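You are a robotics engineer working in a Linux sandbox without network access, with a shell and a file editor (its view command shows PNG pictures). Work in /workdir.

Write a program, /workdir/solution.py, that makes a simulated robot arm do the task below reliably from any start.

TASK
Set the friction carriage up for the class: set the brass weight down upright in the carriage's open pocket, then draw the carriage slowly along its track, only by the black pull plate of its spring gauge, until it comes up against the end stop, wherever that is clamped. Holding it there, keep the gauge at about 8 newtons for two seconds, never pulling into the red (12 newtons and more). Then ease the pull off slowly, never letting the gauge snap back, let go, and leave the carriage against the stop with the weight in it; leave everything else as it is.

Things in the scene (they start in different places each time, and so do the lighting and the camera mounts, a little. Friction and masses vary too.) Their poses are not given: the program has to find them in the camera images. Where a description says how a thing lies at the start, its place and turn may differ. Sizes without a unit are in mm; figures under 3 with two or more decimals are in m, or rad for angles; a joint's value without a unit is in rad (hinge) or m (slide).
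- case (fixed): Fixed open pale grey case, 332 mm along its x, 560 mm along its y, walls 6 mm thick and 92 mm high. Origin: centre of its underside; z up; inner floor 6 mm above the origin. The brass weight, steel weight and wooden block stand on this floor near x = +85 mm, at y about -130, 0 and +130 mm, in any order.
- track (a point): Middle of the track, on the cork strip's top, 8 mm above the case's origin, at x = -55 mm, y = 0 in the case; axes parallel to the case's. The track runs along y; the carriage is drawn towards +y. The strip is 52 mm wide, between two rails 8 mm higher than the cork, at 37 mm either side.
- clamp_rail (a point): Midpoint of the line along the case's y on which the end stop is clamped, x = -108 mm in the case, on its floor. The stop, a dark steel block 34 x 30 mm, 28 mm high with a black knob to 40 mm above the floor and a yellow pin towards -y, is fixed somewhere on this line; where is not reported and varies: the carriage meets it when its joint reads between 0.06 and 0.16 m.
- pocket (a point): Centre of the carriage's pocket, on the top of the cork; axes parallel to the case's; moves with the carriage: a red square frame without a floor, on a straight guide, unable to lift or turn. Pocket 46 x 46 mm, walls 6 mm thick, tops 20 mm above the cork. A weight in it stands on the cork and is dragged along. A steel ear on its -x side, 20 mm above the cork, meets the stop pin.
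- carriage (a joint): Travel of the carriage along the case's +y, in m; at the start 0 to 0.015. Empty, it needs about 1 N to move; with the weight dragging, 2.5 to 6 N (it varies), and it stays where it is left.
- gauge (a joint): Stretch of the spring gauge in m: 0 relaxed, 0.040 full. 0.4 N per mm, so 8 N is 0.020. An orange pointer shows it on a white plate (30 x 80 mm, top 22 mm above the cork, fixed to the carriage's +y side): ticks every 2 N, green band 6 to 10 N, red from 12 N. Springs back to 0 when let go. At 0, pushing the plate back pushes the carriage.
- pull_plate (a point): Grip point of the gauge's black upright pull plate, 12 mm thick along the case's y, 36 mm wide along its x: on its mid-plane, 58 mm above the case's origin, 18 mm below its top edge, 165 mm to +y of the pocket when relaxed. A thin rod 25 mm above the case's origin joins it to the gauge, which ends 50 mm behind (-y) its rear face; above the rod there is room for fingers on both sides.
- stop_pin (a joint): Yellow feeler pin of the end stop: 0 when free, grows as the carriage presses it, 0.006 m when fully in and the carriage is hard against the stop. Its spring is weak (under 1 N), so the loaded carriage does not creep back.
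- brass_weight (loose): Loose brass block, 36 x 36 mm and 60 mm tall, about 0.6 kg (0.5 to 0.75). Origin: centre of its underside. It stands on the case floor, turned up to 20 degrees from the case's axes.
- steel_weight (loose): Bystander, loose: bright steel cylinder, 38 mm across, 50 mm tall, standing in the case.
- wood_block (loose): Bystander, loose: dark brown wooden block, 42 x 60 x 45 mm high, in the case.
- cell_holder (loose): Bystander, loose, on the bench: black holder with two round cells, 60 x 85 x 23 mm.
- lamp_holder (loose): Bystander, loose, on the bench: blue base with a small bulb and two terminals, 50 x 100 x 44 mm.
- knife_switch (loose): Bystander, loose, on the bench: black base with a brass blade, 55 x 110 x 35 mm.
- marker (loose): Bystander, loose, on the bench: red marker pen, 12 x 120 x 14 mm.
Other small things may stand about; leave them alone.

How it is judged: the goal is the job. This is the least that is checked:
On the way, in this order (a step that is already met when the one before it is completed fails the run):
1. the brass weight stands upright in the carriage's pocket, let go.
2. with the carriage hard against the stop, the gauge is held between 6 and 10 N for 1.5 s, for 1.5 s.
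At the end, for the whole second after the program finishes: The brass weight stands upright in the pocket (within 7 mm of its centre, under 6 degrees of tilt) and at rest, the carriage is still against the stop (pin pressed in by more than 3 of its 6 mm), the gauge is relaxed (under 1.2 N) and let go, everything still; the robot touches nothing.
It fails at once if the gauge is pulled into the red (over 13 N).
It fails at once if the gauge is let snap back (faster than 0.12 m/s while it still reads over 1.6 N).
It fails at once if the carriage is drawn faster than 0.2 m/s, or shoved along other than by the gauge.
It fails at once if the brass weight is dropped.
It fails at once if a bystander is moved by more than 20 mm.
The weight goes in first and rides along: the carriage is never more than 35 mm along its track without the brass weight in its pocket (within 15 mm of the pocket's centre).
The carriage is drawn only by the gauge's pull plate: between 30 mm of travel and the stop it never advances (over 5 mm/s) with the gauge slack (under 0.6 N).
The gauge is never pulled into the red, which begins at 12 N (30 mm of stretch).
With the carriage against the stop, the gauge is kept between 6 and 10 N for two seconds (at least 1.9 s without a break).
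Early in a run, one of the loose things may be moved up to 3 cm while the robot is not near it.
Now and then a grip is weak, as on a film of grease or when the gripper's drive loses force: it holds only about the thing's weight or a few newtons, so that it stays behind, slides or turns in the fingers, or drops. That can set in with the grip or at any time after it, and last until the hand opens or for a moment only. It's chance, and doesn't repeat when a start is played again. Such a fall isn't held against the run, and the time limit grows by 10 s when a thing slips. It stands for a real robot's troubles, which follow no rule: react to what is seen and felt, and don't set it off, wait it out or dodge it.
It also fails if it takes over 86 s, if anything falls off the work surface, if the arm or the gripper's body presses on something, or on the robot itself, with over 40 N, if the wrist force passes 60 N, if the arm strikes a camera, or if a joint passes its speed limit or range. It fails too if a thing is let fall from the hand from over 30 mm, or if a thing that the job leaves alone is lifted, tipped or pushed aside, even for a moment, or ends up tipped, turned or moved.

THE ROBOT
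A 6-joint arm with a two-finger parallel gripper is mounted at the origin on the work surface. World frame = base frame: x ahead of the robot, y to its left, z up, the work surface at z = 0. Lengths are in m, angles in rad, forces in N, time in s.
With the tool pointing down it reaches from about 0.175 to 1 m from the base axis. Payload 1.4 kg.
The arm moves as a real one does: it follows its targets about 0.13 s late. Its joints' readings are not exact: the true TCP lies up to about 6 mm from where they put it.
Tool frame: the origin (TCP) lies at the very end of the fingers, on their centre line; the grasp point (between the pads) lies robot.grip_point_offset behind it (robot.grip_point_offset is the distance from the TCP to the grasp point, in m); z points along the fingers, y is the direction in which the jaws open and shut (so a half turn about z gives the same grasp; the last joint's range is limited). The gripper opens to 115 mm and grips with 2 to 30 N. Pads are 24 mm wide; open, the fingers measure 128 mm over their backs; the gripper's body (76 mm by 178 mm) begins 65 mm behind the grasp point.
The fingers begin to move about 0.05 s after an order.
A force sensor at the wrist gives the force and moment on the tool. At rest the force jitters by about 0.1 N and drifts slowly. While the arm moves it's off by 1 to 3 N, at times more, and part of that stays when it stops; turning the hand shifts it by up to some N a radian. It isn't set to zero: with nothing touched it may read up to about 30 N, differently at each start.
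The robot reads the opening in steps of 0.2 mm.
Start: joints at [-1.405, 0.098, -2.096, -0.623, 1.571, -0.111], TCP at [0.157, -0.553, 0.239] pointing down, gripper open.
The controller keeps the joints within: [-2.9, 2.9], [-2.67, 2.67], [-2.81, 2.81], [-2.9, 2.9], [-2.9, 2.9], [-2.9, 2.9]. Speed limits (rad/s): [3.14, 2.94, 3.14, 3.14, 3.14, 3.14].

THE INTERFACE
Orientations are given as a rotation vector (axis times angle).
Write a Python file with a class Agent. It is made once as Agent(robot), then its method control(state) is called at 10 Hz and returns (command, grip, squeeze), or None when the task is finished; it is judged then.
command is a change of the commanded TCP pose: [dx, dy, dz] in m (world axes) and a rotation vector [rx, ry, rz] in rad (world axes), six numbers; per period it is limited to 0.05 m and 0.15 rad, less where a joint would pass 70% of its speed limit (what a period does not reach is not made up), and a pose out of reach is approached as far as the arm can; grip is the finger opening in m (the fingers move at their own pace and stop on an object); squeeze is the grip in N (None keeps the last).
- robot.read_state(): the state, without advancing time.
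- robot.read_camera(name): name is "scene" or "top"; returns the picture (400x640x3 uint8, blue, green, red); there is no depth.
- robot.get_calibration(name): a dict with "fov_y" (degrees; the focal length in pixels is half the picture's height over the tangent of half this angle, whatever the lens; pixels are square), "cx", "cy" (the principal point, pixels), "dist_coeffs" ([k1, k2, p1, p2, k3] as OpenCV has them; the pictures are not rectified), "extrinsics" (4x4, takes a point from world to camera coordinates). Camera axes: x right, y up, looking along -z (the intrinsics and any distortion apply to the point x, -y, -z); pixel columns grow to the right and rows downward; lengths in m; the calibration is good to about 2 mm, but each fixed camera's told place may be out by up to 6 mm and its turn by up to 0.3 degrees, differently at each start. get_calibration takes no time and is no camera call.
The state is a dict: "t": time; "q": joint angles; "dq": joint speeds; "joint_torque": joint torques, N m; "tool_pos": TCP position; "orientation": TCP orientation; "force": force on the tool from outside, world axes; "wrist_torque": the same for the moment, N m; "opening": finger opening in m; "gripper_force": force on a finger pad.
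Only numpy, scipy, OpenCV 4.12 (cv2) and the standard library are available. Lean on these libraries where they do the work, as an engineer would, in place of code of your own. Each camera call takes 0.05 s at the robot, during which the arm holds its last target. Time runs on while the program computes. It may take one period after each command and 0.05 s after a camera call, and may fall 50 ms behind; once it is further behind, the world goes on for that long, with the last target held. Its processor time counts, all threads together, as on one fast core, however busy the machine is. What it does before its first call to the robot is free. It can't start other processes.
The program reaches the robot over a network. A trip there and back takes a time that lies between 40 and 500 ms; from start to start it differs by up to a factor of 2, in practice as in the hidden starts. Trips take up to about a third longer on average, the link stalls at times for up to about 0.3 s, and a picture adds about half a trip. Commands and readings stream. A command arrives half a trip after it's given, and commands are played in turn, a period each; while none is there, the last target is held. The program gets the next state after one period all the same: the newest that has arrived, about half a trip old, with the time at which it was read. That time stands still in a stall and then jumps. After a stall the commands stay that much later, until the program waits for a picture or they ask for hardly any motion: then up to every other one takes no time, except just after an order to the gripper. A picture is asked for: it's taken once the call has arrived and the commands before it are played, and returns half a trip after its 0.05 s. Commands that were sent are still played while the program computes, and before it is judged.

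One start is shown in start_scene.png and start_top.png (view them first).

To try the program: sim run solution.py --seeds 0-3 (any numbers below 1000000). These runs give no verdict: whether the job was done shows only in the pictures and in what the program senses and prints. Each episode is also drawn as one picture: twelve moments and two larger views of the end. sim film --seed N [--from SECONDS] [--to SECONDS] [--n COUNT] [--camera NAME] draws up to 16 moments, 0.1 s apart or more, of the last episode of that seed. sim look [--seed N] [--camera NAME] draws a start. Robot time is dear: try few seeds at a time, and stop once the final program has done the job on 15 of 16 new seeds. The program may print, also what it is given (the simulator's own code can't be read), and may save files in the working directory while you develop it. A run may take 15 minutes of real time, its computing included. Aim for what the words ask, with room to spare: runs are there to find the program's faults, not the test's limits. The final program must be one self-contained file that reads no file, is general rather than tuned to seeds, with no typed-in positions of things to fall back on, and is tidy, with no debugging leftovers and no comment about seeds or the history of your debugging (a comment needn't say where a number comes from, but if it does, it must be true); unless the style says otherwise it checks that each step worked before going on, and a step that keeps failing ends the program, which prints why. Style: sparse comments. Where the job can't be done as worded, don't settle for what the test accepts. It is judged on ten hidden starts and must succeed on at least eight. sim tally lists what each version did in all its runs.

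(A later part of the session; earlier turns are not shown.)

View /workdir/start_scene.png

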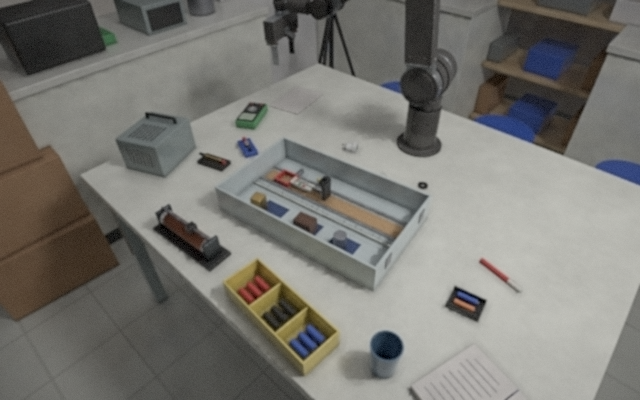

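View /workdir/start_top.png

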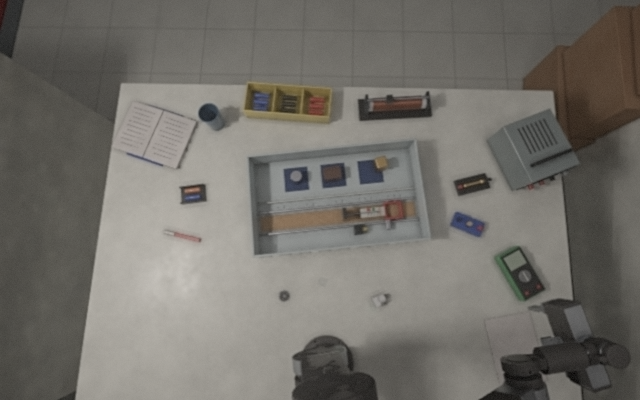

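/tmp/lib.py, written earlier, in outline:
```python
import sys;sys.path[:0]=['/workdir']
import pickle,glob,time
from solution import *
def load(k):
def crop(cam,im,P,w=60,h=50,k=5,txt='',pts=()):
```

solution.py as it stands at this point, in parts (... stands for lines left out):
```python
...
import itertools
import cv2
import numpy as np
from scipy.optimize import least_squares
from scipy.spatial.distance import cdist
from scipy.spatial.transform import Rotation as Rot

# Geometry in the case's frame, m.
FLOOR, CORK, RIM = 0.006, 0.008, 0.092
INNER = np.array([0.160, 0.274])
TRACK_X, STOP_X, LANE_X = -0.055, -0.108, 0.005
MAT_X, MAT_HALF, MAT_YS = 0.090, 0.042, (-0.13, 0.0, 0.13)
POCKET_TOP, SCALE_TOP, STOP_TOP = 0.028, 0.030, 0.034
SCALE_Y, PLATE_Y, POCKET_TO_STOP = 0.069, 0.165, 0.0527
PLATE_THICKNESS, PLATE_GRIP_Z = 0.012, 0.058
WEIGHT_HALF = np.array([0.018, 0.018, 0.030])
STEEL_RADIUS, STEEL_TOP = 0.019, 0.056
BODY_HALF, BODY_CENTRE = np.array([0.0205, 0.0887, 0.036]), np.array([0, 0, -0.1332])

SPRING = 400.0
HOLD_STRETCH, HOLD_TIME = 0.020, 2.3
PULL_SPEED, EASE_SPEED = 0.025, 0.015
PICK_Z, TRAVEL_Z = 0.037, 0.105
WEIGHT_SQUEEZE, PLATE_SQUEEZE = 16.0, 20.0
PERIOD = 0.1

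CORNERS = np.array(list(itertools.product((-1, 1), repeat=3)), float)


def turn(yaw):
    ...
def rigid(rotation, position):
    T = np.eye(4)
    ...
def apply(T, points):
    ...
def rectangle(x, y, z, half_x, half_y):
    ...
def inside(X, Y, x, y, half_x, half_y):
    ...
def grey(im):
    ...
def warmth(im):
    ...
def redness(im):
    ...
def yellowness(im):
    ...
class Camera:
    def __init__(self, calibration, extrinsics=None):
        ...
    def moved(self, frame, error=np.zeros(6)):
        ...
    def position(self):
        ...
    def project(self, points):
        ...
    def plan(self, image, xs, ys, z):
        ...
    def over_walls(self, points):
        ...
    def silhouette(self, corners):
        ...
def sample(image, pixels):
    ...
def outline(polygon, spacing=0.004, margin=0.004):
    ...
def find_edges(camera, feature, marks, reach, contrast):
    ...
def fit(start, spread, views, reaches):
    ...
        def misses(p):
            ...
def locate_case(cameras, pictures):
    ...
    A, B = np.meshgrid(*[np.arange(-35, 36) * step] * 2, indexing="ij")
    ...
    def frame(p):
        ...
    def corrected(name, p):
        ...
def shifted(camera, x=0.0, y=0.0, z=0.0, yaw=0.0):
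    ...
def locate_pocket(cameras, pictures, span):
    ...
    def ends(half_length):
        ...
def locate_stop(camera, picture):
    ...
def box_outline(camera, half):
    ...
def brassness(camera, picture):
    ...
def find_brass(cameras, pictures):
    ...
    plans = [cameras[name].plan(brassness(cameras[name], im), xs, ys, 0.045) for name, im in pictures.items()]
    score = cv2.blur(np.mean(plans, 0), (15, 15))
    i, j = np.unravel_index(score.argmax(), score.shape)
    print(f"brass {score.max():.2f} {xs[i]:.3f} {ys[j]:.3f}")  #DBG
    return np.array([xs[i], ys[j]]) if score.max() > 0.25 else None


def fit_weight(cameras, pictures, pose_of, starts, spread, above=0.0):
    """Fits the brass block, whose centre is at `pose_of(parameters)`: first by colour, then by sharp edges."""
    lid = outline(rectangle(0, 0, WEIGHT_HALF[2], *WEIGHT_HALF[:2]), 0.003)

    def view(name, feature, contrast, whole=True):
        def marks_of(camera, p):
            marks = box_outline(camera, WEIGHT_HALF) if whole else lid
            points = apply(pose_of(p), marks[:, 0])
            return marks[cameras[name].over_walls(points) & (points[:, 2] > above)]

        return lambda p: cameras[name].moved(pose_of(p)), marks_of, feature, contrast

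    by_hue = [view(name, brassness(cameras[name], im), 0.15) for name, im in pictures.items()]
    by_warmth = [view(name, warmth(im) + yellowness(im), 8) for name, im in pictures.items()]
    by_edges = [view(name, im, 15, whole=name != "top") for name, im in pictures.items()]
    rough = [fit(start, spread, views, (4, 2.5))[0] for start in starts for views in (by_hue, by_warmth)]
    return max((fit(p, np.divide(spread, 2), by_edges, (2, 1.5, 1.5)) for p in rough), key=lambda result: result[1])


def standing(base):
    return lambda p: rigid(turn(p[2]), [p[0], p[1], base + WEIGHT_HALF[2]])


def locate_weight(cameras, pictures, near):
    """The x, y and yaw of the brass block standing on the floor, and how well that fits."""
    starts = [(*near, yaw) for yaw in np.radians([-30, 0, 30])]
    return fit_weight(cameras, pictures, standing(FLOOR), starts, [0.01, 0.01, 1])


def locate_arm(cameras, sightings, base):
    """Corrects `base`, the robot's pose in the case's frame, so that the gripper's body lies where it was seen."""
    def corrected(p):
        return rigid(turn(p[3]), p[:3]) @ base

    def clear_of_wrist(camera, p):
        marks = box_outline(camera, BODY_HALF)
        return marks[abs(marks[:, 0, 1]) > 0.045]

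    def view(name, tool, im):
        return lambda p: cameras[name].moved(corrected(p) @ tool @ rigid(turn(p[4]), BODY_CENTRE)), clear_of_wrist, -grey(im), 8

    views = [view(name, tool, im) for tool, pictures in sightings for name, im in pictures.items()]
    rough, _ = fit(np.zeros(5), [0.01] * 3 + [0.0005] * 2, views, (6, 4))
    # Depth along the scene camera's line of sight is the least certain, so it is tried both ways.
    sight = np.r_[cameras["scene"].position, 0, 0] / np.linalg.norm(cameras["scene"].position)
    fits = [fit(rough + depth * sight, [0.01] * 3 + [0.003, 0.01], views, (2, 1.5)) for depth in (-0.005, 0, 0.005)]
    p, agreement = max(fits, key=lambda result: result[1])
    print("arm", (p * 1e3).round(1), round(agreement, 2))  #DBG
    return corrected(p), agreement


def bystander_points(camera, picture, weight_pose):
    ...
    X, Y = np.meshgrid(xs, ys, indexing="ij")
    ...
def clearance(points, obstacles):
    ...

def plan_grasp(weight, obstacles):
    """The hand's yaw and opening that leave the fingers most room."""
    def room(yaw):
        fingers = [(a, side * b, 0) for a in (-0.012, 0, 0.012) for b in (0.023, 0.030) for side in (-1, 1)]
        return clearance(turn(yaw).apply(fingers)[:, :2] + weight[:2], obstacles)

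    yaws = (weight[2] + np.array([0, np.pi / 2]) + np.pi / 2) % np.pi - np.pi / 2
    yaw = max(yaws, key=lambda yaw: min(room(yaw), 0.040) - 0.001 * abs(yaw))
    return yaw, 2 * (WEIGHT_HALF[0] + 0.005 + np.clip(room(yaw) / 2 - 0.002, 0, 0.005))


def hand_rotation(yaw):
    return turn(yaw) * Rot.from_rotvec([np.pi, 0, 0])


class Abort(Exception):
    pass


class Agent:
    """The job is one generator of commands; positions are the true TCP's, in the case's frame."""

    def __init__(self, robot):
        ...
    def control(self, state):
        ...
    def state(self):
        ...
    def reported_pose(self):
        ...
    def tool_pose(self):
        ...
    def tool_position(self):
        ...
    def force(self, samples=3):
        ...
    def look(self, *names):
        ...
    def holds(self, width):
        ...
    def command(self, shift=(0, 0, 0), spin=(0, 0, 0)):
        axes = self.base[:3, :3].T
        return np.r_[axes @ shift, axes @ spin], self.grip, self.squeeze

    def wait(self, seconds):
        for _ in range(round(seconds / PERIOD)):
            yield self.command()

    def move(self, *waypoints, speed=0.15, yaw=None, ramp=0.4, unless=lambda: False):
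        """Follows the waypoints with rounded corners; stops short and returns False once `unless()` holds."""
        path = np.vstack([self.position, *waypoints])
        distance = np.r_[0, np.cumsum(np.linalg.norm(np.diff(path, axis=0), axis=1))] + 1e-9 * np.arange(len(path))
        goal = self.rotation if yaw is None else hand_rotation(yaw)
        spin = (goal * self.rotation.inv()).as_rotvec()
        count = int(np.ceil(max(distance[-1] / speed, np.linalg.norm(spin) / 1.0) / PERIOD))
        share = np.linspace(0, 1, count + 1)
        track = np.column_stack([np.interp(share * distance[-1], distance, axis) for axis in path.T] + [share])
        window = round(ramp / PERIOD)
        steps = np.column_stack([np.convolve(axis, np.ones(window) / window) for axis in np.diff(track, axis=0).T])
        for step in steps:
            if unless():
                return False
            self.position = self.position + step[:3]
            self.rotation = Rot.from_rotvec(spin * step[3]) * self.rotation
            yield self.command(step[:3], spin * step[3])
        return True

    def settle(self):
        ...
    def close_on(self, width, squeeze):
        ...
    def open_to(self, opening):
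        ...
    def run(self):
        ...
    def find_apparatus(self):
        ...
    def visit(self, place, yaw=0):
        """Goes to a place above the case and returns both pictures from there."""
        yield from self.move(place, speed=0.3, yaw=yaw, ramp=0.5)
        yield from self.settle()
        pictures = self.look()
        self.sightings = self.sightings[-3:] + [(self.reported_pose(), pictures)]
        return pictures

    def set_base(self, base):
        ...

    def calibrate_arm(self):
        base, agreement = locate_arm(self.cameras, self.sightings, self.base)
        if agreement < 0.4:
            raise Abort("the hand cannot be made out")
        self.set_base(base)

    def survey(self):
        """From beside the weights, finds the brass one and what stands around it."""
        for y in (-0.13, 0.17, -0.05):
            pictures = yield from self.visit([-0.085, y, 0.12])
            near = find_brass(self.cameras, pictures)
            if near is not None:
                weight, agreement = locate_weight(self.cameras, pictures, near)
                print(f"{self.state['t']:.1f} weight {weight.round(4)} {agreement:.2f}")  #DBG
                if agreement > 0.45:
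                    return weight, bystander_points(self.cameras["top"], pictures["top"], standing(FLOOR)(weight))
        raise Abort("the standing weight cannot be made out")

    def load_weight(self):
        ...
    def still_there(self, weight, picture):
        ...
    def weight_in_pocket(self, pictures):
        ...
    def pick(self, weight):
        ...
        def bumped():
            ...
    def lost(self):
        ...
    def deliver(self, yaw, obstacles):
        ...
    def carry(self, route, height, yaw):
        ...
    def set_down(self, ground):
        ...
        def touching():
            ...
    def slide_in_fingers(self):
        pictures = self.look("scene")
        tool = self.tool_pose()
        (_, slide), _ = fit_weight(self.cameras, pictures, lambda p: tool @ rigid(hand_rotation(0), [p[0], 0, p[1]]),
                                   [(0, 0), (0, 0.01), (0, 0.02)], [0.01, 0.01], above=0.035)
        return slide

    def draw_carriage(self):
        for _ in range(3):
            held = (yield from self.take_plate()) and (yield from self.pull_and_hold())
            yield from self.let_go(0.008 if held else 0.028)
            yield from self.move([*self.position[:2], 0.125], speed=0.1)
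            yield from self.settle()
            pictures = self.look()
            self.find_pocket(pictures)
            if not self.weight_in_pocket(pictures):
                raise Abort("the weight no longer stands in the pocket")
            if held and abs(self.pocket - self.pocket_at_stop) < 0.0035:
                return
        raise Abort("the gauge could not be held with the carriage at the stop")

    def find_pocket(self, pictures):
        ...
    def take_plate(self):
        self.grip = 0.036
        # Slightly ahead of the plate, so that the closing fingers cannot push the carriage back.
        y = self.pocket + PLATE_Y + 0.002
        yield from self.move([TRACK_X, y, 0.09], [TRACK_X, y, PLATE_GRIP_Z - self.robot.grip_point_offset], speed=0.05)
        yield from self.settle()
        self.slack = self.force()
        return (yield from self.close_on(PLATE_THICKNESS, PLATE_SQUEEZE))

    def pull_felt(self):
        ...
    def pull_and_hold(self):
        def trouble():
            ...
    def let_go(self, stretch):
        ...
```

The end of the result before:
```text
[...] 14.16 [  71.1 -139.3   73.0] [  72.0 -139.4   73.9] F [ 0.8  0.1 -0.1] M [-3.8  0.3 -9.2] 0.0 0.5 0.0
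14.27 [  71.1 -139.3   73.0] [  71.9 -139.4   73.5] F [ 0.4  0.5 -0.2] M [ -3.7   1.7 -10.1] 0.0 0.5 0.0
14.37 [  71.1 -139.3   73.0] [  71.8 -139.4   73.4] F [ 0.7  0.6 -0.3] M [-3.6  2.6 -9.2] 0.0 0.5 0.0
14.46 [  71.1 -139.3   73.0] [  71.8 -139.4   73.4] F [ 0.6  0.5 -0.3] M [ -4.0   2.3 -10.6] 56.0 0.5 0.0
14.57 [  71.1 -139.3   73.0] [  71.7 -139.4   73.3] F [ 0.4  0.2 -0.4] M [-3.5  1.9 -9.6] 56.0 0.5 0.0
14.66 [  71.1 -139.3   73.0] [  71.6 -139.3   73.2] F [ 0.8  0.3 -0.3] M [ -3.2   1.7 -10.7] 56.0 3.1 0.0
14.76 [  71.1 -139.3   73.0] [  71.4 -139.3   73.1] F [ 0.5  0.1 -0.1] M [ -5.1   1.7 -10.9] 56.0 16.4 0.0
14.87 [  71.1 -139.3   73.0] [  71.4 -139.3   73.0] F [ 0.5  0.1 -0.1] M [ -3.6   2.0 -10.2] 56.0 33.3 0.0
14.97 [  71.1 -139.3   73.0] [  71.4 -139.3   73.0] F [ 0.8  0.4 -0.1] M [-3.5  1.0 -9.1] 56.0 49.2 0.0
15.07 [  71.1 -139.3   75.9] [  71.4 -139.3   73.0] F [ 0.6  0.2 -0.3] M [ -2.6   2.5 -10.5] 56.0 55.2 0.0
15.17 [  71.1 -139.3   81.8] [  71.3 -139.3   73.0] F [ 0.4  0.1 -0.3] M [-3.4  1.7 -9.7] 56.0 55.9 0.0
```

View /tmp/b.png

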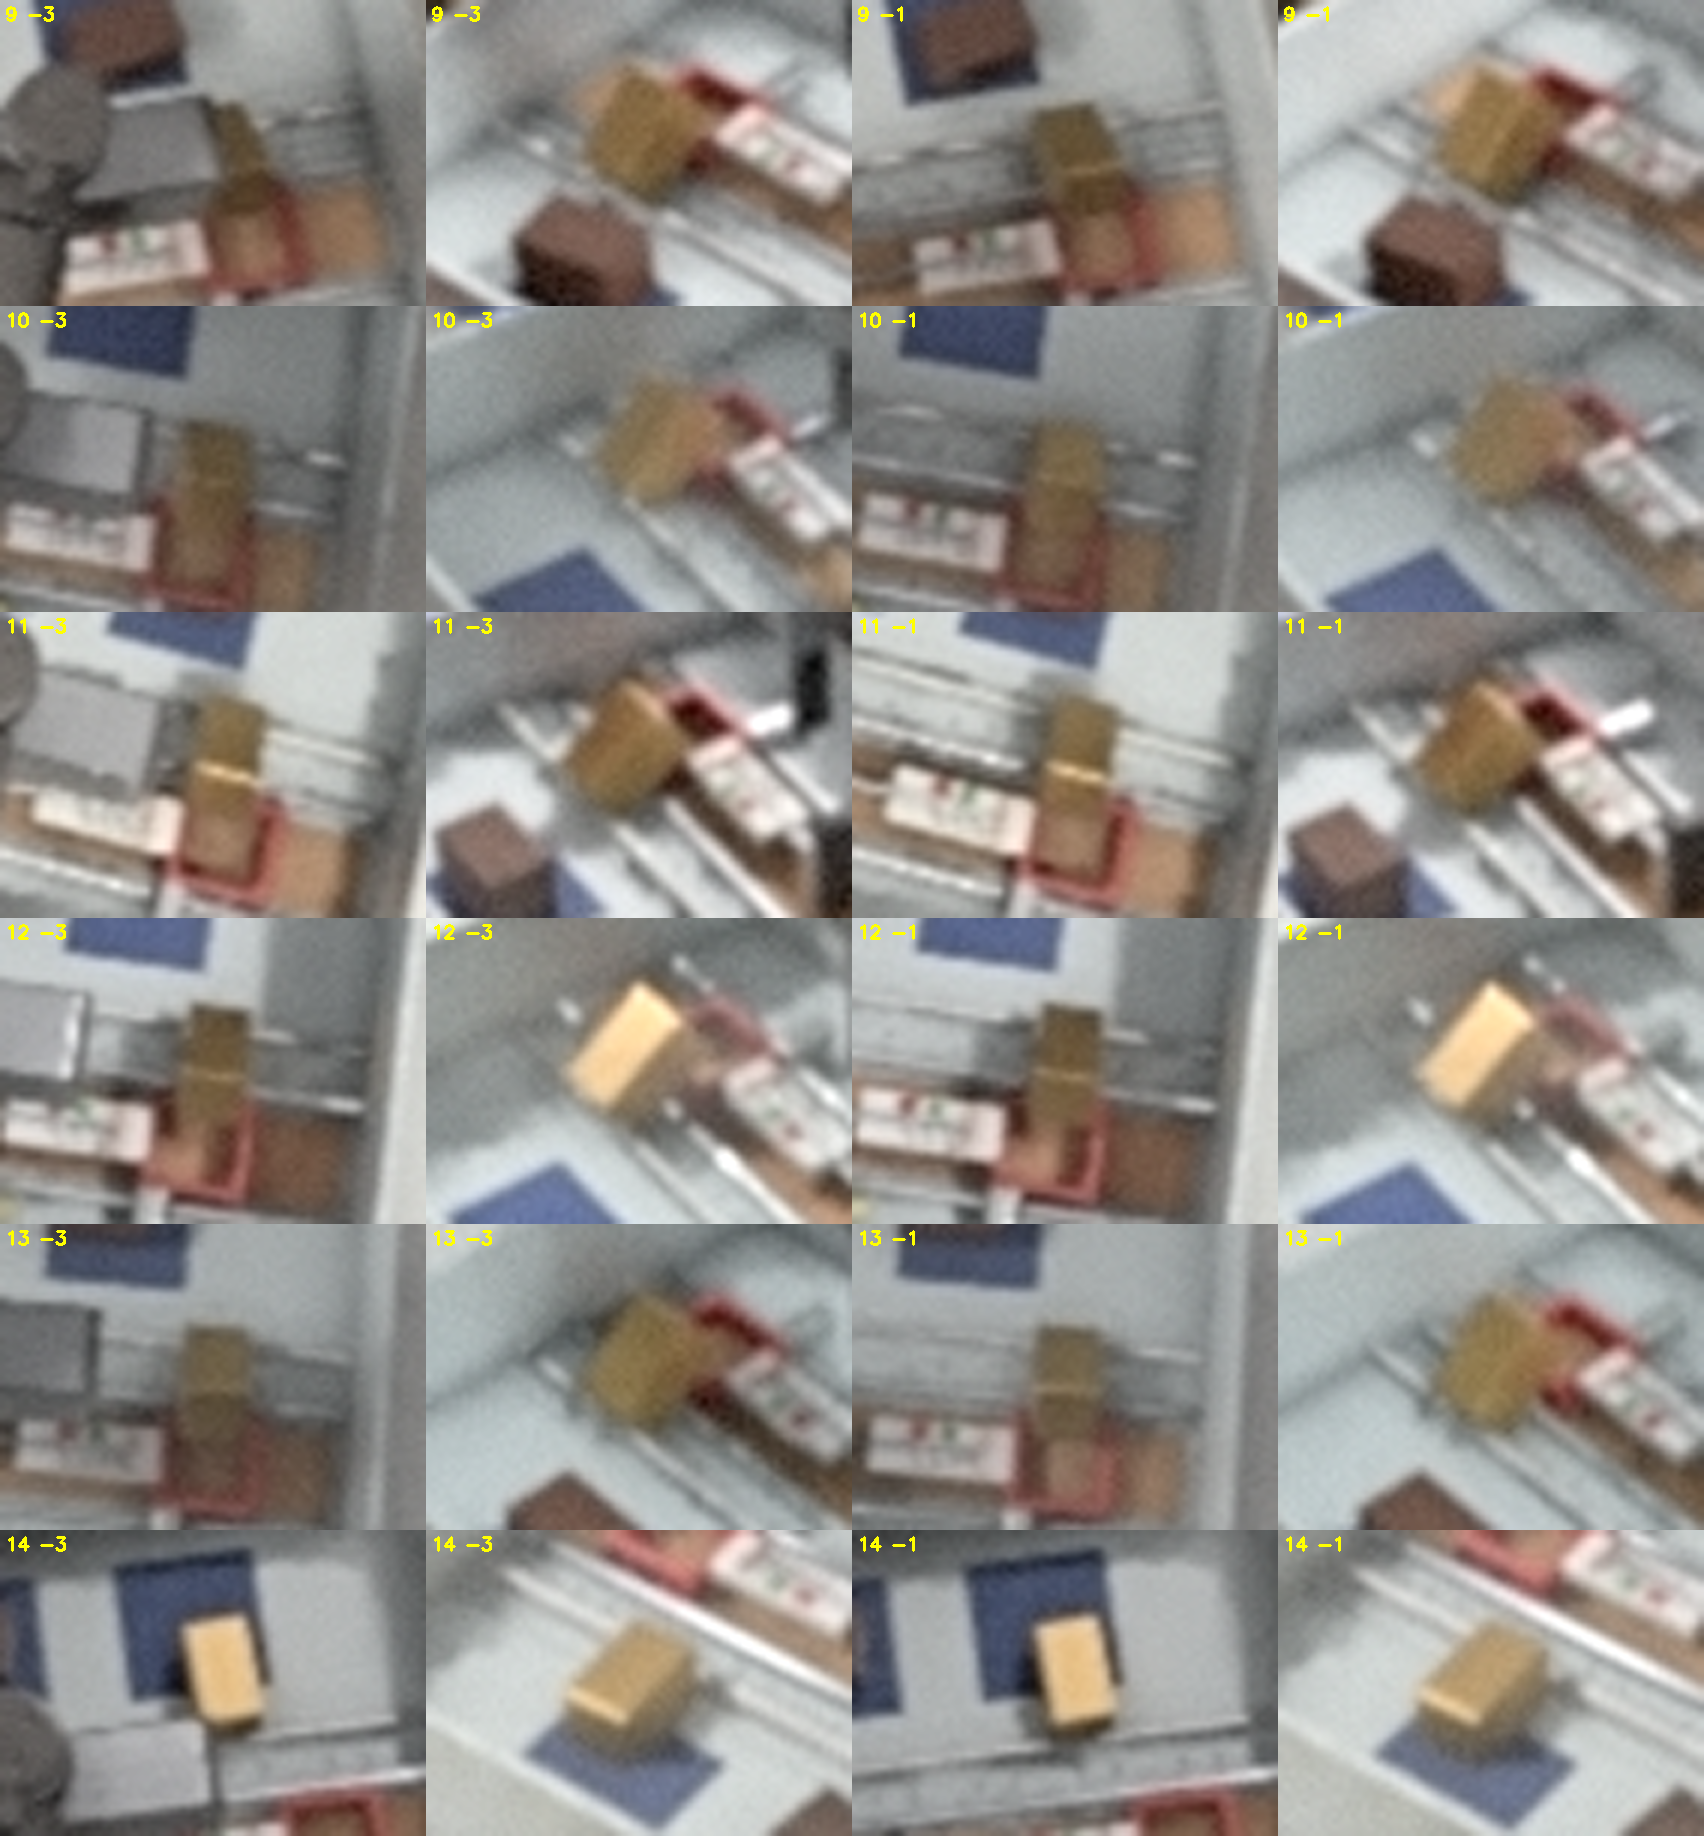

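```bash
cd /workdir; python3 - <<'E'
s=open('solution.py').read()
s=s.replace("def fit_weight(cameras, pictures, pose_of, starts, spread, above=0.0):","def fit_weight(cameras, pictures, pose_of, starts, spread, above=0.0, upright=True):")
s=s.replace('whole=name != "top")','whole=name != "top" or not upright)')
s=s.replace("def locate_arm",'''def locate_fallen_weight(cameras, pictures, near):
    """The pose of the brass block however it lies, and how well that fits."""
    def pose_of(p):
        return rigid(Rot.from_euler("ZYZ", p[3:]), p[:3])

    brass = {name: brassness(cameras[name], im) for name, im in pictures.items()}

    def overlap(p):
        score = 0
        for name, image in brass.items():
            hull = cv2.convexHull(cameras[name].project(apply(pose_of(p), CORNERS * WEIGHT_HALF)).astype(np.float32))
            x, y, w, h = cv2.boundingRect(hull)
            mask = cv2.fillConvexPoly(np.zeros((h, w), np.uint8), np.int32((hull - (x, y)) * 16), 1, shift=4)
            score += (image[y:y + h, x:x + w][mask > 0] - 0.4).sum()
        return score

    def best_place(heading, tilt):
        steps = (-0.008, 0, 0.008)
        return max((np.r_[near + (dx, dy), z, heading, tilt, 0] for dx in steps for dy in steps for z in (0.026, 0.036, 0.046)), key=overlap)

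    attitudes = [(heading, tilt) for tilt, span in ((0, 90), (30, 360), (60, 360), (90, 180)) for heading in range(0, span, 30)]
    starts = sorted((best_place(*np.radians(attitude)) for attitude in attitudes), key=overlap)[-5:]
    p, agreement = fit_weight(cameras, pictures, pose_of, starts, [0.01] * 3 + [0.5, 0.5, 0.05], upright=False)
    return pose_of(p), agreement


def locate_arm''')
open('solution.py','w').write(s)
E
cat > /tmp/t14.py <<'E'
from lib import *
a=[]
def wire(cam,W):
    P=apply(W,CORNERS*WEIGHT_HALF);return cam.project(np.vstack([np.linspace(P[i],P[j],9) for i in range(8) for j in range(i) if abs(CORNERS[i]-CORNERS[j]).sum()==2]))
if __name__=='__main__':
  for k,f in DR.items():
    d=load(f);C=d['C']
    for i in(-1,0):
        p=d['S'][i][0];t=time.process_time();n=find_brass(C,p);W,ag=locate_fallen_weight(C,p,n);ax=W[:3,2]*np.sign(W[2,2])
        print(k,W[:3,3]*1e3,'tilt',np.degrees(np.arccos(ax[2])).round(),'head',np.degrees(np.arctan2(ax[1],ax[0])).round(),round(ag,2),round(time.process_time()-t,2))
        for c in C: a.append(crop(C[c],p[c],W[:3,3],w=44,h=32,k=9,txt=f'{k} {i}',pts=wire(C[c],W)))
  sheet(a,4)
E
OMP_NUM_THREADS=1 python3 /tmp/t14.py | grep -v brass
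```

View /tmp/a.png

```text
9 [ -10.2 -172.5   36.3] tilt 56.0 head 180.0 0.77 0.72
9 [113.7 207.0  44.2] tilt 18.0 head -170.0 0.84 0.54
10 [ -14.1 -191.6   35.2] tilt 42.0 head 172.0 0.52 0.56
10 [  87.6 -127.4   34.6] tilt 8.0 head 71.0 0.71 0.6
11 [ -11.0 -167.0   38.1] tilt 52.0 head 178.0 0.71 0.92
11 [ 74.8 142.4  39.3] tilt 13.0 head -142.0 0.76 0.57
12 [ -10.6 -182.7   38.1] tilt 50.0 head 176.0 0.71 1.04
12 [ 111.9 -206.5   37.5] tilt 11.0 head -129.0 0.72 0.73
13 [ -11.8 -190.1   36.6] tilt 49.0 head 178.0 0.57 0.59
13 [85.4 -9.5 36.5] tilt 1.0 head -125.0 0.68 0.56
14 [  50.4 -143.5   21.2] tilt 88.0 head -179.0 0.85 0.59
14 [  92.0 -144.3   37.4] tilt 24.0 head 23.0 0.76 0.68
```

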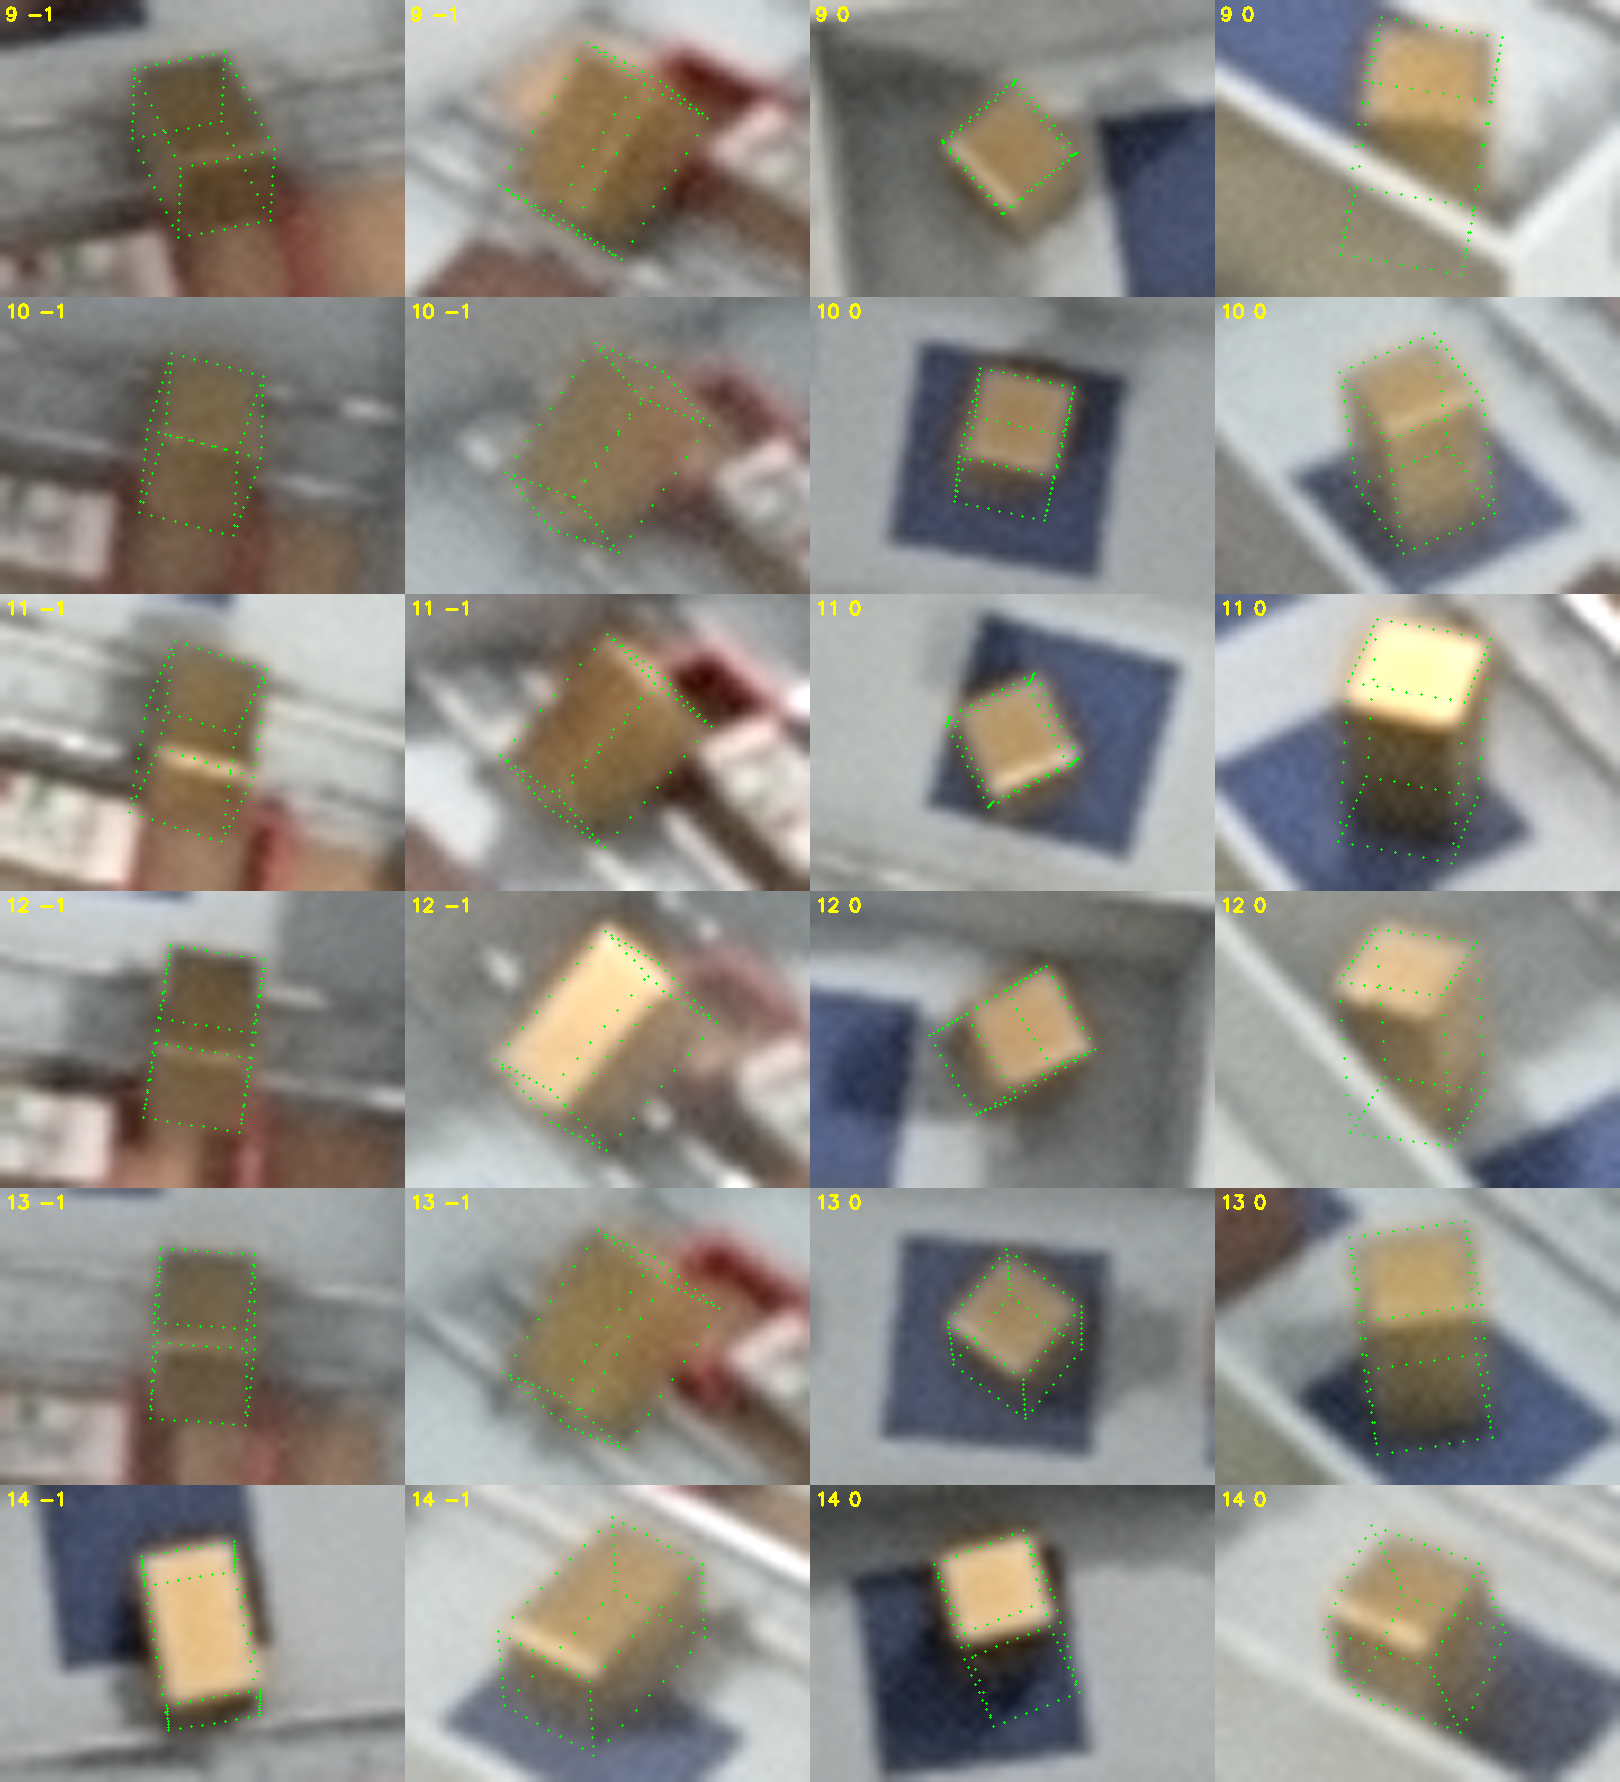

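```bash
cd /workdir; python3 - <<'E'
s=open('solution.py').read()
a=s.index('def standing');b=s.index('def locate_fallen_weight')
s=s[:a]+'''def standing(p):
    """The pose of the block's centre, from the x, y, z of its underside and its yaw."""
    return rigid(turn(p[3]), p[:3] + np.array([0, 0, WEIGHT_HALF[2]]))


def locate_standing_weight(cameras, pictures, near):
    """The x, y, z and yaw of the upright brass block, and how well that fits."""
    on_floor = near[0] > RAILS_X[1] + WEIGHT_HALF[0]
    starts = [(*near, FLOOR if on_floor else (CORK + RAIL_TOP) / 2, yaw) for yaw in np.radians([-30, 0, 30])]
    return fit_weight(cameras, pictures, standing, starts, [0.01, 0.01, 1e-5 if on_floor else 0.001, 1])


'''+s[b:]
s=s.replace("FLOOR, CORK, RIM = 0.006, 0.008, 0.092","FLOOR, CORK, RAIL_TOP, RIM = 0.006, 0.008, 0.016, 0.092").replace("MAT_X, MAT_HALF","RAILS_X = (-0.096, 0.020)\nMAT_X, MAT_HALF",1)
s=s.replace("PICK_Z, TRAVEL_Z = 0.037, 0.105","GRIP_HEIGHT, TRAVEL_Z = 0.031, 0.12").replace("0.069, 0.165, 0.0527\nPLATE_THICKNESS, PLATE_GRIP_Z = 0.012, 0.058","0.069, 0.165, 0.0527\nPLATE_THICKNESS, PLATE_GRIP_Z, PLATE_TOP = 0.012, 0.058, 0.076")
s=s.replace("    yaw = max(yaws, key=lambda yaw: min(room(yaw), 0.040) - 0.001 * abs(yaw))","""    # Among the rails the block may lean across them; jaws shutting that way set it straight.
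    crosswise = 0.005 if weight[0] < RAILS_X[1] + WEIGHT_HALF[0] else -0.001
    yaw = max(yaws, key=lambda yaw: min(room(yaw), 0.040) + crosswise * abs(yaw))""").replace("(weight[2] + np.array([0, np.pi / 2])","(weight[3] + np.array([0, np.pi / 2])")
s=s.replace("class Abort",'''def headroom(tool, pocket, obstacles):
    """The least height of the open hand above what is beneath it."""
    fingers = itertools.product((-0.012, 0, 0.012), (-0.035, -0.02, 0.02, 0.035), np.linspace(-0.08, 0, 9))
    body = itertools.product((-0.055, 0.021), np.linspace(-0.089, 0.089, 9), np.linspace(-0.17, -0.0765, 8))
    points = apply(tool, np.array([*fingers, *body]))
    x, y, z = points.T
    ground = [np.full_like(z, FLOOR),
              RAIL_TOP * inside(x, y, np.mean(RAILS_X), 0, np.ptp(RAILS_X) / 2, 1),
              SCALE_TOP * inside(x, y, TRACK_X, pocket + 0.04, 0.033, 0.073),
              PLATE_TOP * inside(x, y, TRACK_X, pocket + PLATE_Y, 0.026, 0.016),
              RIM * (1 - inside(x, y, 0, 0, *(INNER - 0.008))),
              STEEL_TOP * (cdist(points[:, :2], obstacles).min(1) < 0.006)]
    return (z - np.max(ground, 0)).min()


def plan_stand_up(fallen, pocket, obstacles, pad_depth):
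    """Tool poses that take the fallen block and stand it on the free end of the cork; None if there is no room."""
    up, plans = np.array([0, 0, 1.0]), []
    for axis in (a for a in (fallen[:3, 2], -fallen[:3, 2]) if a[2] > -0.2):
        heading, tilt = np.arctan2(axis[1], axis[0]), np.arccos(axis[2])
        block = rigid(Rot.from_euler("ZY", [heading, tilt]), fallen[:3, 3])
        for lean, flip, (along, raised), side in itertools.product(
                np.radians(range(0, 51, 10)), (0, np.pi), ((0.012, 0), (0.012, 0.005), (0.016, 0.009)), (-1, 1)):
            rotation = Rot.from_euler("ZY", [heading, lean]) * hand_rotation(flip)
            take = rigid(rotation, block[:3, 3] + along * axis + raised * up + pad_depth * rotation.apply(up))
            put = standing([TRACK_X, 0.13, CORK, side * np.pi / 2]) @ np.linalg.inv(block) @ take
            # The last joint's range limits the yaw, and the wrist dips when the hand leans towards the base.
            if tilt - lean < np.radians(56) and all(tool[1, 1] < 0.5 and tool[0, 2] < 0.45 for tool in (take, put)):
                room = min(headroom(tool, pocket, obstacles) for tool in (take, put))
                spin = Rot.from_matrix(put[:3, :3] @ take[:3, :3].T).magnitude()
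                cost = 0.002 * abs(2 * lean - tilt) + 0.001 * spin + 0.2 * raised
                plans.append((min(room, 0.007) - cost, room, take, put))
    _, room, take, put = max(plans, key=lambda plan: plan[0], default=(0, 0, None, None))
    return (take, put) if room > 0.001 else None


class Abort''')
s=s.replace("speed=0.15, yaw=None, ramp","speed=0.15, rotation=None, ramp").replace("goal = self.rotation if yaw is None else hand_rotation(yaw)","goal = self.rotation if rotation is None else rotation")
s=s.replace("speed=0.3, yaw=yaw, ramp=0.5","speed=0.3, rotation=hand_rotation(yaw), ramp=0.5")
a=s.index('    def survey');b=s.index('    def draw_carriage')
s=s[:a]+'''    def survey(self, places):
        """Looks from the given y's in turn until the brass weight is in sight."""
        for y in places:
            pictures = yield from self.visit([-0.085, y, TRAVEL_Z])
            near = find_brass(self.cameras, pictures)
            if near is not None and (near[0] > 0.04 or abs(near[1] - y) > 0.15):
                return pictures, near
        raise Abort("the weight is nowhere to be seen")

    def load_weight(self):
        yield from self.visit([TRACK_X, 0.07, TRAVEL_Z])
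        pictures, near = yield from self.survey((-0.13, 0.17))
        previous, handled = np.full(2, np.inf), False
        for _ in range(6):
            fallen = locate_fallen_weight(self.cameras, pictures, near)[0] if handled else np.eye(4)
            if abs(fallen[2, 2]) < np.cos(np.radians(32)):
                print("The weight has fallen over.")
                yield from self.stand_up(fallen, self.obstacles(pictures, fallen))
                handled = not self.stood_up
            else:
                weight, agreement = locate_standing_weight(self.cameras, pictures, near)
                print(f"{self.state['t']:.1f} weight {weight.round(4)} {agreement:.2f}")  #DBG
                if agreement > 0.4:
                    seen_twice, previous = np.linalg.norm(weight[:2] - previous) < 0.003, weight[:2]
                    handled = yield from self.move_weight(weight, self.obstacles(pictures, standing(weight)), seen_twice)
            if handled and self.position[1] < 0:
                pictures, near = yield from self.survey((self.pocket + 0.27, -0.13))
                if self.weight_in_pocket(pictures):
                    return
            else:
                pictures, near = yield from self.survey((-0.13, 0.17))
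        raise Abort("the weight could not be set in the pocket")

    def obstacles(self, pictures, weight_pose):
        plate = rectangle(TRACK_X, self.pocket + PLATE_Y, 0, 0.018, PLATE_THICKNESS / 2)[:, :2]
        return np.vstack([bystander_points(self.cameras["top"], pictures["top"], weight_pose), plate])

    def move_weight(self, weight, obstacles, seen_twice):
        """One try at taking the upright weight to the pocket; returns whether it was touched."""
        yaw, opening = plan_grasp(weight, obstacles)
        self.grip = opening
        pictures = yield from self.visit([*weight[:2], weight[2] + 0.13], yaw)
        self.calibrate_arm()
        if not (seen_twice or self.still_there(weight, pictures["scene"])):
            print("The weight is no longer where it was seen.")
            return False
        if (yield from self.pick(weight[:3] + (0, 0, GRIP_HEIGHT), WEIGHT_SQUEEZE)):
            yield from self.deliver(weight, yaw, obstacles)
        yield from self.open_to(opening)
        yield from self.move([*self.position[:2], TRAVEL_Z], speed=0.12, ramp=0.3)
        return True

    def stand_up(self, fallen, obstacles):
        plan = plan_stand_up(fallen, self.pocket, obstacles, self.robot.grip_point_offset)
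        if plan is None:
            raise Abort("there is no room to take the fallen weight")
        take, put = plan
        print(f"{self.state['t']:.1f} fallen {(fallen[:3,3]*1e3).round()} {fallen[:3,2].round(2)} take {take[:3,2].round(2)} put {put[:3,2].round(2)}")  #DBG
        self.grip, self.stood_up = 0.056, False
        clear = take[:3, 3] - 0.06 * take[:3, 2]
        yield from self.move([*self.position[:2], 0.14], [*clear[:2], 0.14], speed=0.3, rotation=Rot.from_matrix(take[:3, :3]))
        yield from self.move(clear, speed=0.15, ramp=0.2)
        yield from self.settle()
        if (yield from self.pick(take[:3, 3], 28.0)):
            if (yield from self.carry([self.position[:2], put[:2, 3]], 0.135, Rot.from_matrix(put[:3, :3]))):
                yield from self.set_down(put[2, 3], 0.008)
                self.stood_up = not self.lost()
        yield from self.open_to(0.056)
        clear = self.position - 0.05 * self.rotation.apply([0, 0, 1])
        yield from self.move(clear, [*clear[:2], max(clear[2], 0.14)], speed=0.15, ramp=0.2)

    def still_there(self, weight, picture):
        seen, agreement = fit_weight(self.cameras, {"scene": picture}, standing, [weight], [0.01, 0.01, 1e-5, 0.02])
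        print(f"{self.state['t']:.1f} hover {((seen-weight)*[1e3,1e3,1e3,57]).round(1)} {agreement:.2f}")  #DBG
        near = find_brass(self.cameras, {"scene": picture})
        return (near is not None and np.linalg.norm(near - weight[:2]) < 0.025
                and agreement > 0.4 and np.linalg.norm(seen[:2] - weight[:2]) < 0.004)

    def weight_in_pocket(self, pictures):
        seated = np.array([TRACK_X, self.pocket, CORK, 0])
        near = find_brass(self.cameras, pictures)
        if near is None or np.linalg.norm(near - seated[:2]) > 0.03:
            return False
        seen, agreement = fit_weight(self.cameras, pictures, standing, [seated], [0.01, 0.01, 0.01, 0.02], above=0.035)
        print(f"{self.state['t']:.1f} in pocket {((seen-seated)*[1e3,1e3,1e3,57]).round(1)} {agreement:.2f}")  #DBG
        return agreement > 0.45 and (abs(seen - seated)[:3] < (0.009, 0.009, 0.011)).all()

    def pick(self, place, squeeze):
        """Advances along the fingers to `place`, grips, and checks that the weight comes up."""
        free = self.force()

        def bumped():
            return self.force(1)[2] - free[2] > 7

        yield from self.move(place - 0.035 * self.rotation.apply([0, 0, 1]), speed=0.1, ramp=0.2)
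        yield from self.move(place, speed=0.04, ramp=0.2, unless=bumped)
        yield from self.settle()
        if bumped():
            print("The fingers met something on the way down.")
            return False
        self.unloaded = self.force()[2]
        if (yield from self.close_on(2 * WEIGHT_HALF[0], squeeze)):
            yield from self.move(place + (0, 0, 0.008), speed=0.04, ramp=0.2)
            yield from self.settle()
            self.load = self.unloaded - self.force()[2]
            print(f"{self.state['t']:.1f} load {self.load:.1f}")  #DBG
            if self.load > 3.5 and not self.lost():
                return True
            yield from self.move(place + (0, 0, 0.001), speed=0.03, ramp=0.2)
            yield from self.settle()
        print("The weight did not come up.")
        return False

    def lost(self):
        return not self.holds(2 * WEIGHT_HALF[0])

    def slipping(self):
        return self.lost() or self.unloaded - self.force(2)[2] < 0.55 * self.load

    def deliver(self, weight, yaw, obstacles):
        """Carries the weight into the pocket, or back to its place if it will not go in."""
        route = [weight[:2], (LANE_X, weight[1]), (LANE_X, self.pocket), (TRACK_X, self.pocket)]
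        swept = np.vstack([np.linspace(a, b, 30) for a, b in zip(route, route[1:])])
        height = GRIP_HEIGHT + 0.012 + (SCALE_TOP if clearance(swept[10:], obstacles) > 0.034 else PLATE_TOP)
        print("height", round(height, 3), "yaw", round(yaw, 2))  #DBG
        if not (yield from self.carry(route, height, hand_rotation(np.round(yaw / (np.pi / 2)) * np.pi / 2))):
            return
        early = yield from self.set_down(CORK + GRIP_HEIGHT, POCKET_TOP - CORK + 0.003)
        if early > 0.012 and not self.lost() and self.slide_in_fingers() < early - 0.010:
            print("The weight met the pocket's rim.")
            if (yield from self.carry(route[::-1], height, hand_rotation(yaw))):
                yield from self.set_down(weight[2] + GRIP_HEIGHT, 0.008)

    def carry(self, route, height, rotation):
        yield from self.move([*route[0], height], speed=0.1, ramp=0.2)
        ahead = [np.array([*point, height]) for point in route[1:]]
        for _ in range(3):
            arrived = yield from self.move(*ahead, speed=0.2, rotation=rotation, unless=self.slipping)
            yield from self.settle()
            if self.lost() or not arrived and self.slipping():
                break
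            if arrived:
                return True
            # The load is back: carry on from the leg that was being travelled.
            legs = [np.linspace(a, b, 30) for a, b in zip(route, route[1:])]
            leg = np.argmin([cdist([self.position[:2]], points).min() for points in legs])
            ahead = [np.array([*point, height]) for point in route[leg + 1:]]
        print("The weight slipped in the fingers.")
        return False

    def set_down(self, seat, margin):
        """Lowers the weight, slowly for the last `margin`, until it is borne; returns how far above `seat` that was."""
        above, loaded = self.position[:2], self.force()

        def touching():
            return self.force(2)[2] - loaded[2] > 3.5

        for z, speed in ((seat + margin + 0.015, 0.08), (seat + margin, 0.025), (seat, 0.009), (seat - 0.008, 0.004)):
            if z < self.position[2] and not (yield from self.move([*above, z], speed=speed, ramp=0.1, unless=touching)):
                break
        early = self.tool_position()[2] - seat
        print(f"{self.state['t']:.1f} seat {early*1e3:.1f} {(self.position[2]-seat)*1e3:.1f} {(self.force()-loaded).round(1)}")  #DBG
        yield from self.move([*above, seat + early - 0.0005], speed=0.05, ramp=0.1)
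        return early

    def slide_in_fingers(self):
        pictures = self.look("scene")
        tool = self.tool_pose()
        (_, slide), _ = fit_weight(self.cameras, pictures, lambda p: tool @ rigid(hand_rotation(0), [p[0], 0, p[1]]),
                                   [(0, 0), (0, 0.01), (0, 0.02)], [0.01, 0.01], above=0.035)
        return slide

'''+s[b:]
s=s.replace("""        yield from self.move([TRACK_X, y, 0.09], [TRACK_X, y, PLATE_GRIP_Z""","""        yield from self.move([TRACK_X, y, 0.095], speed=0.2, ramp=0.3)
        yield from self.move([TRACK_X, y, PLATE_GRIP_Z""").replace("self.move([*self.position[:2], 0.125], speed=0.1)","self.move([*self.position[:2], TRAVEL_Z], speed=0.1)")
open('solution.py','w').write(s)
s=open('droptail.py').read()
s=s[:s.index("    def survey")]
open('droptail.py','w').write(s)
E
cat > /tmp/t15.py <<'E'
from lib import *
np.set_printoptions(precision=2)
for k,f in DR.items():
    d=load(f);C=d['C'];p=d['S'][-1][0];n=find_brass(C,p);W,ag=locate_fallen_weight(C,p,n)
    ob=bystander_points(C['top'],p['top'],W);t=time.process_time();pl=plan_stand_up(W,d['pocket'],ob,.0115);t=time.process_time()-t
    print(k,round(t,2),None if pl is None else [(T[:3,3]*1e3,T[:3,2],T[:3,0],round(headroom(T,d['pocket'],ob),4)) for T in pl])
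    p=d['S'][0][0];print(locate_standing_weight(C,p,find_brass(C,p))[0]*1e3)
E
OMP_NUM_THREADS=1 python3 /tmp/t15.py | grep -v brass
```

```text
9 0.06 [(array([ -19.54, -172.45,   43.49]), array([ 0.34, -0.00, -0.94]), array([ 0.94, -0.00,  0.34]), np.float64(0.0094)), (array([-55.00, 129.28,  49.73]), array([ 0.00,  0.59, -0.81]), array([-0.00, -0.81, -0.59]), np.float64(0.0267))]
[105.98 204.13   6.00 619.64]
10 0.03 [(array([ -22.14, -190.54,   37.62]), array([-0.00, -0.00, -1.00]), array([ 0.99, -0.14,  0.00]), np.float64(0.0076)), (array([-55.00, 134.37,  45.19]), array([ 0.00,  0.67, -0.74]), array([-0.00, -0.74, -0.67]), np.float64(0.0211))]
[  89.08 -123.58    6.00  -65.65]
11 0.04 [(array([ -18.51, -166.76,   39.06]), array([ 0.17, -0.01, -0.98]), array([ 0.98, -0.03,  0.17]), np.float64(0.007)), (array([-55.00, 133.79,  44.56]), array([ 0.00,  0.67, -0.74]), array([-0.00, -0.74, -0.67]), np.float64(0.0205))]
[  71.64  138.69    6.00 -842.01]
12 0.03 [(array([ -17.71, -182.20,   39.56]), array([ 0.17, -0.01, -0.98]), array([ 0.98, -0.07,  0.17]), np.float64(0.0075)), (array([-55.00, 133.53,  44.38]), array([ 0.00,  0.64, -0.77]), array([-0.00, -0.77, -0.64]), np.float64(0.0207))]
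[  109.99  -209.74     6.00 -1005.41]
13 0.04 [(array([ -19.93, -189.80,   45.36]), array([ 0.34, -0.01, -0.94]), array([ 0.94, -0.03,  0.34]), np.float64(0.0064)), (array([-55.00, 128.77,  49.85]), array([-0.00,  0.48, -0.88]), array([-0.00, -0.88, -0.48]), np.float64(0.0281))]
[ 84.90  -9.57   6.00 998.70]
14 0.03 [(array([  59.01, -143.38,   20.70]), array([-0.64, -0.01, -0.77]), array([ 0.77,  0.01, -0.64]), np.float64(0.007)), (array([-55.00, 130.12,  46.61]), array([ 0.00,  0.79, -0.61]), array([0.00, 0.61, 0.79]), np.float64(0.0144))]
[  99.66 -139.63    6.00   75.35]
```

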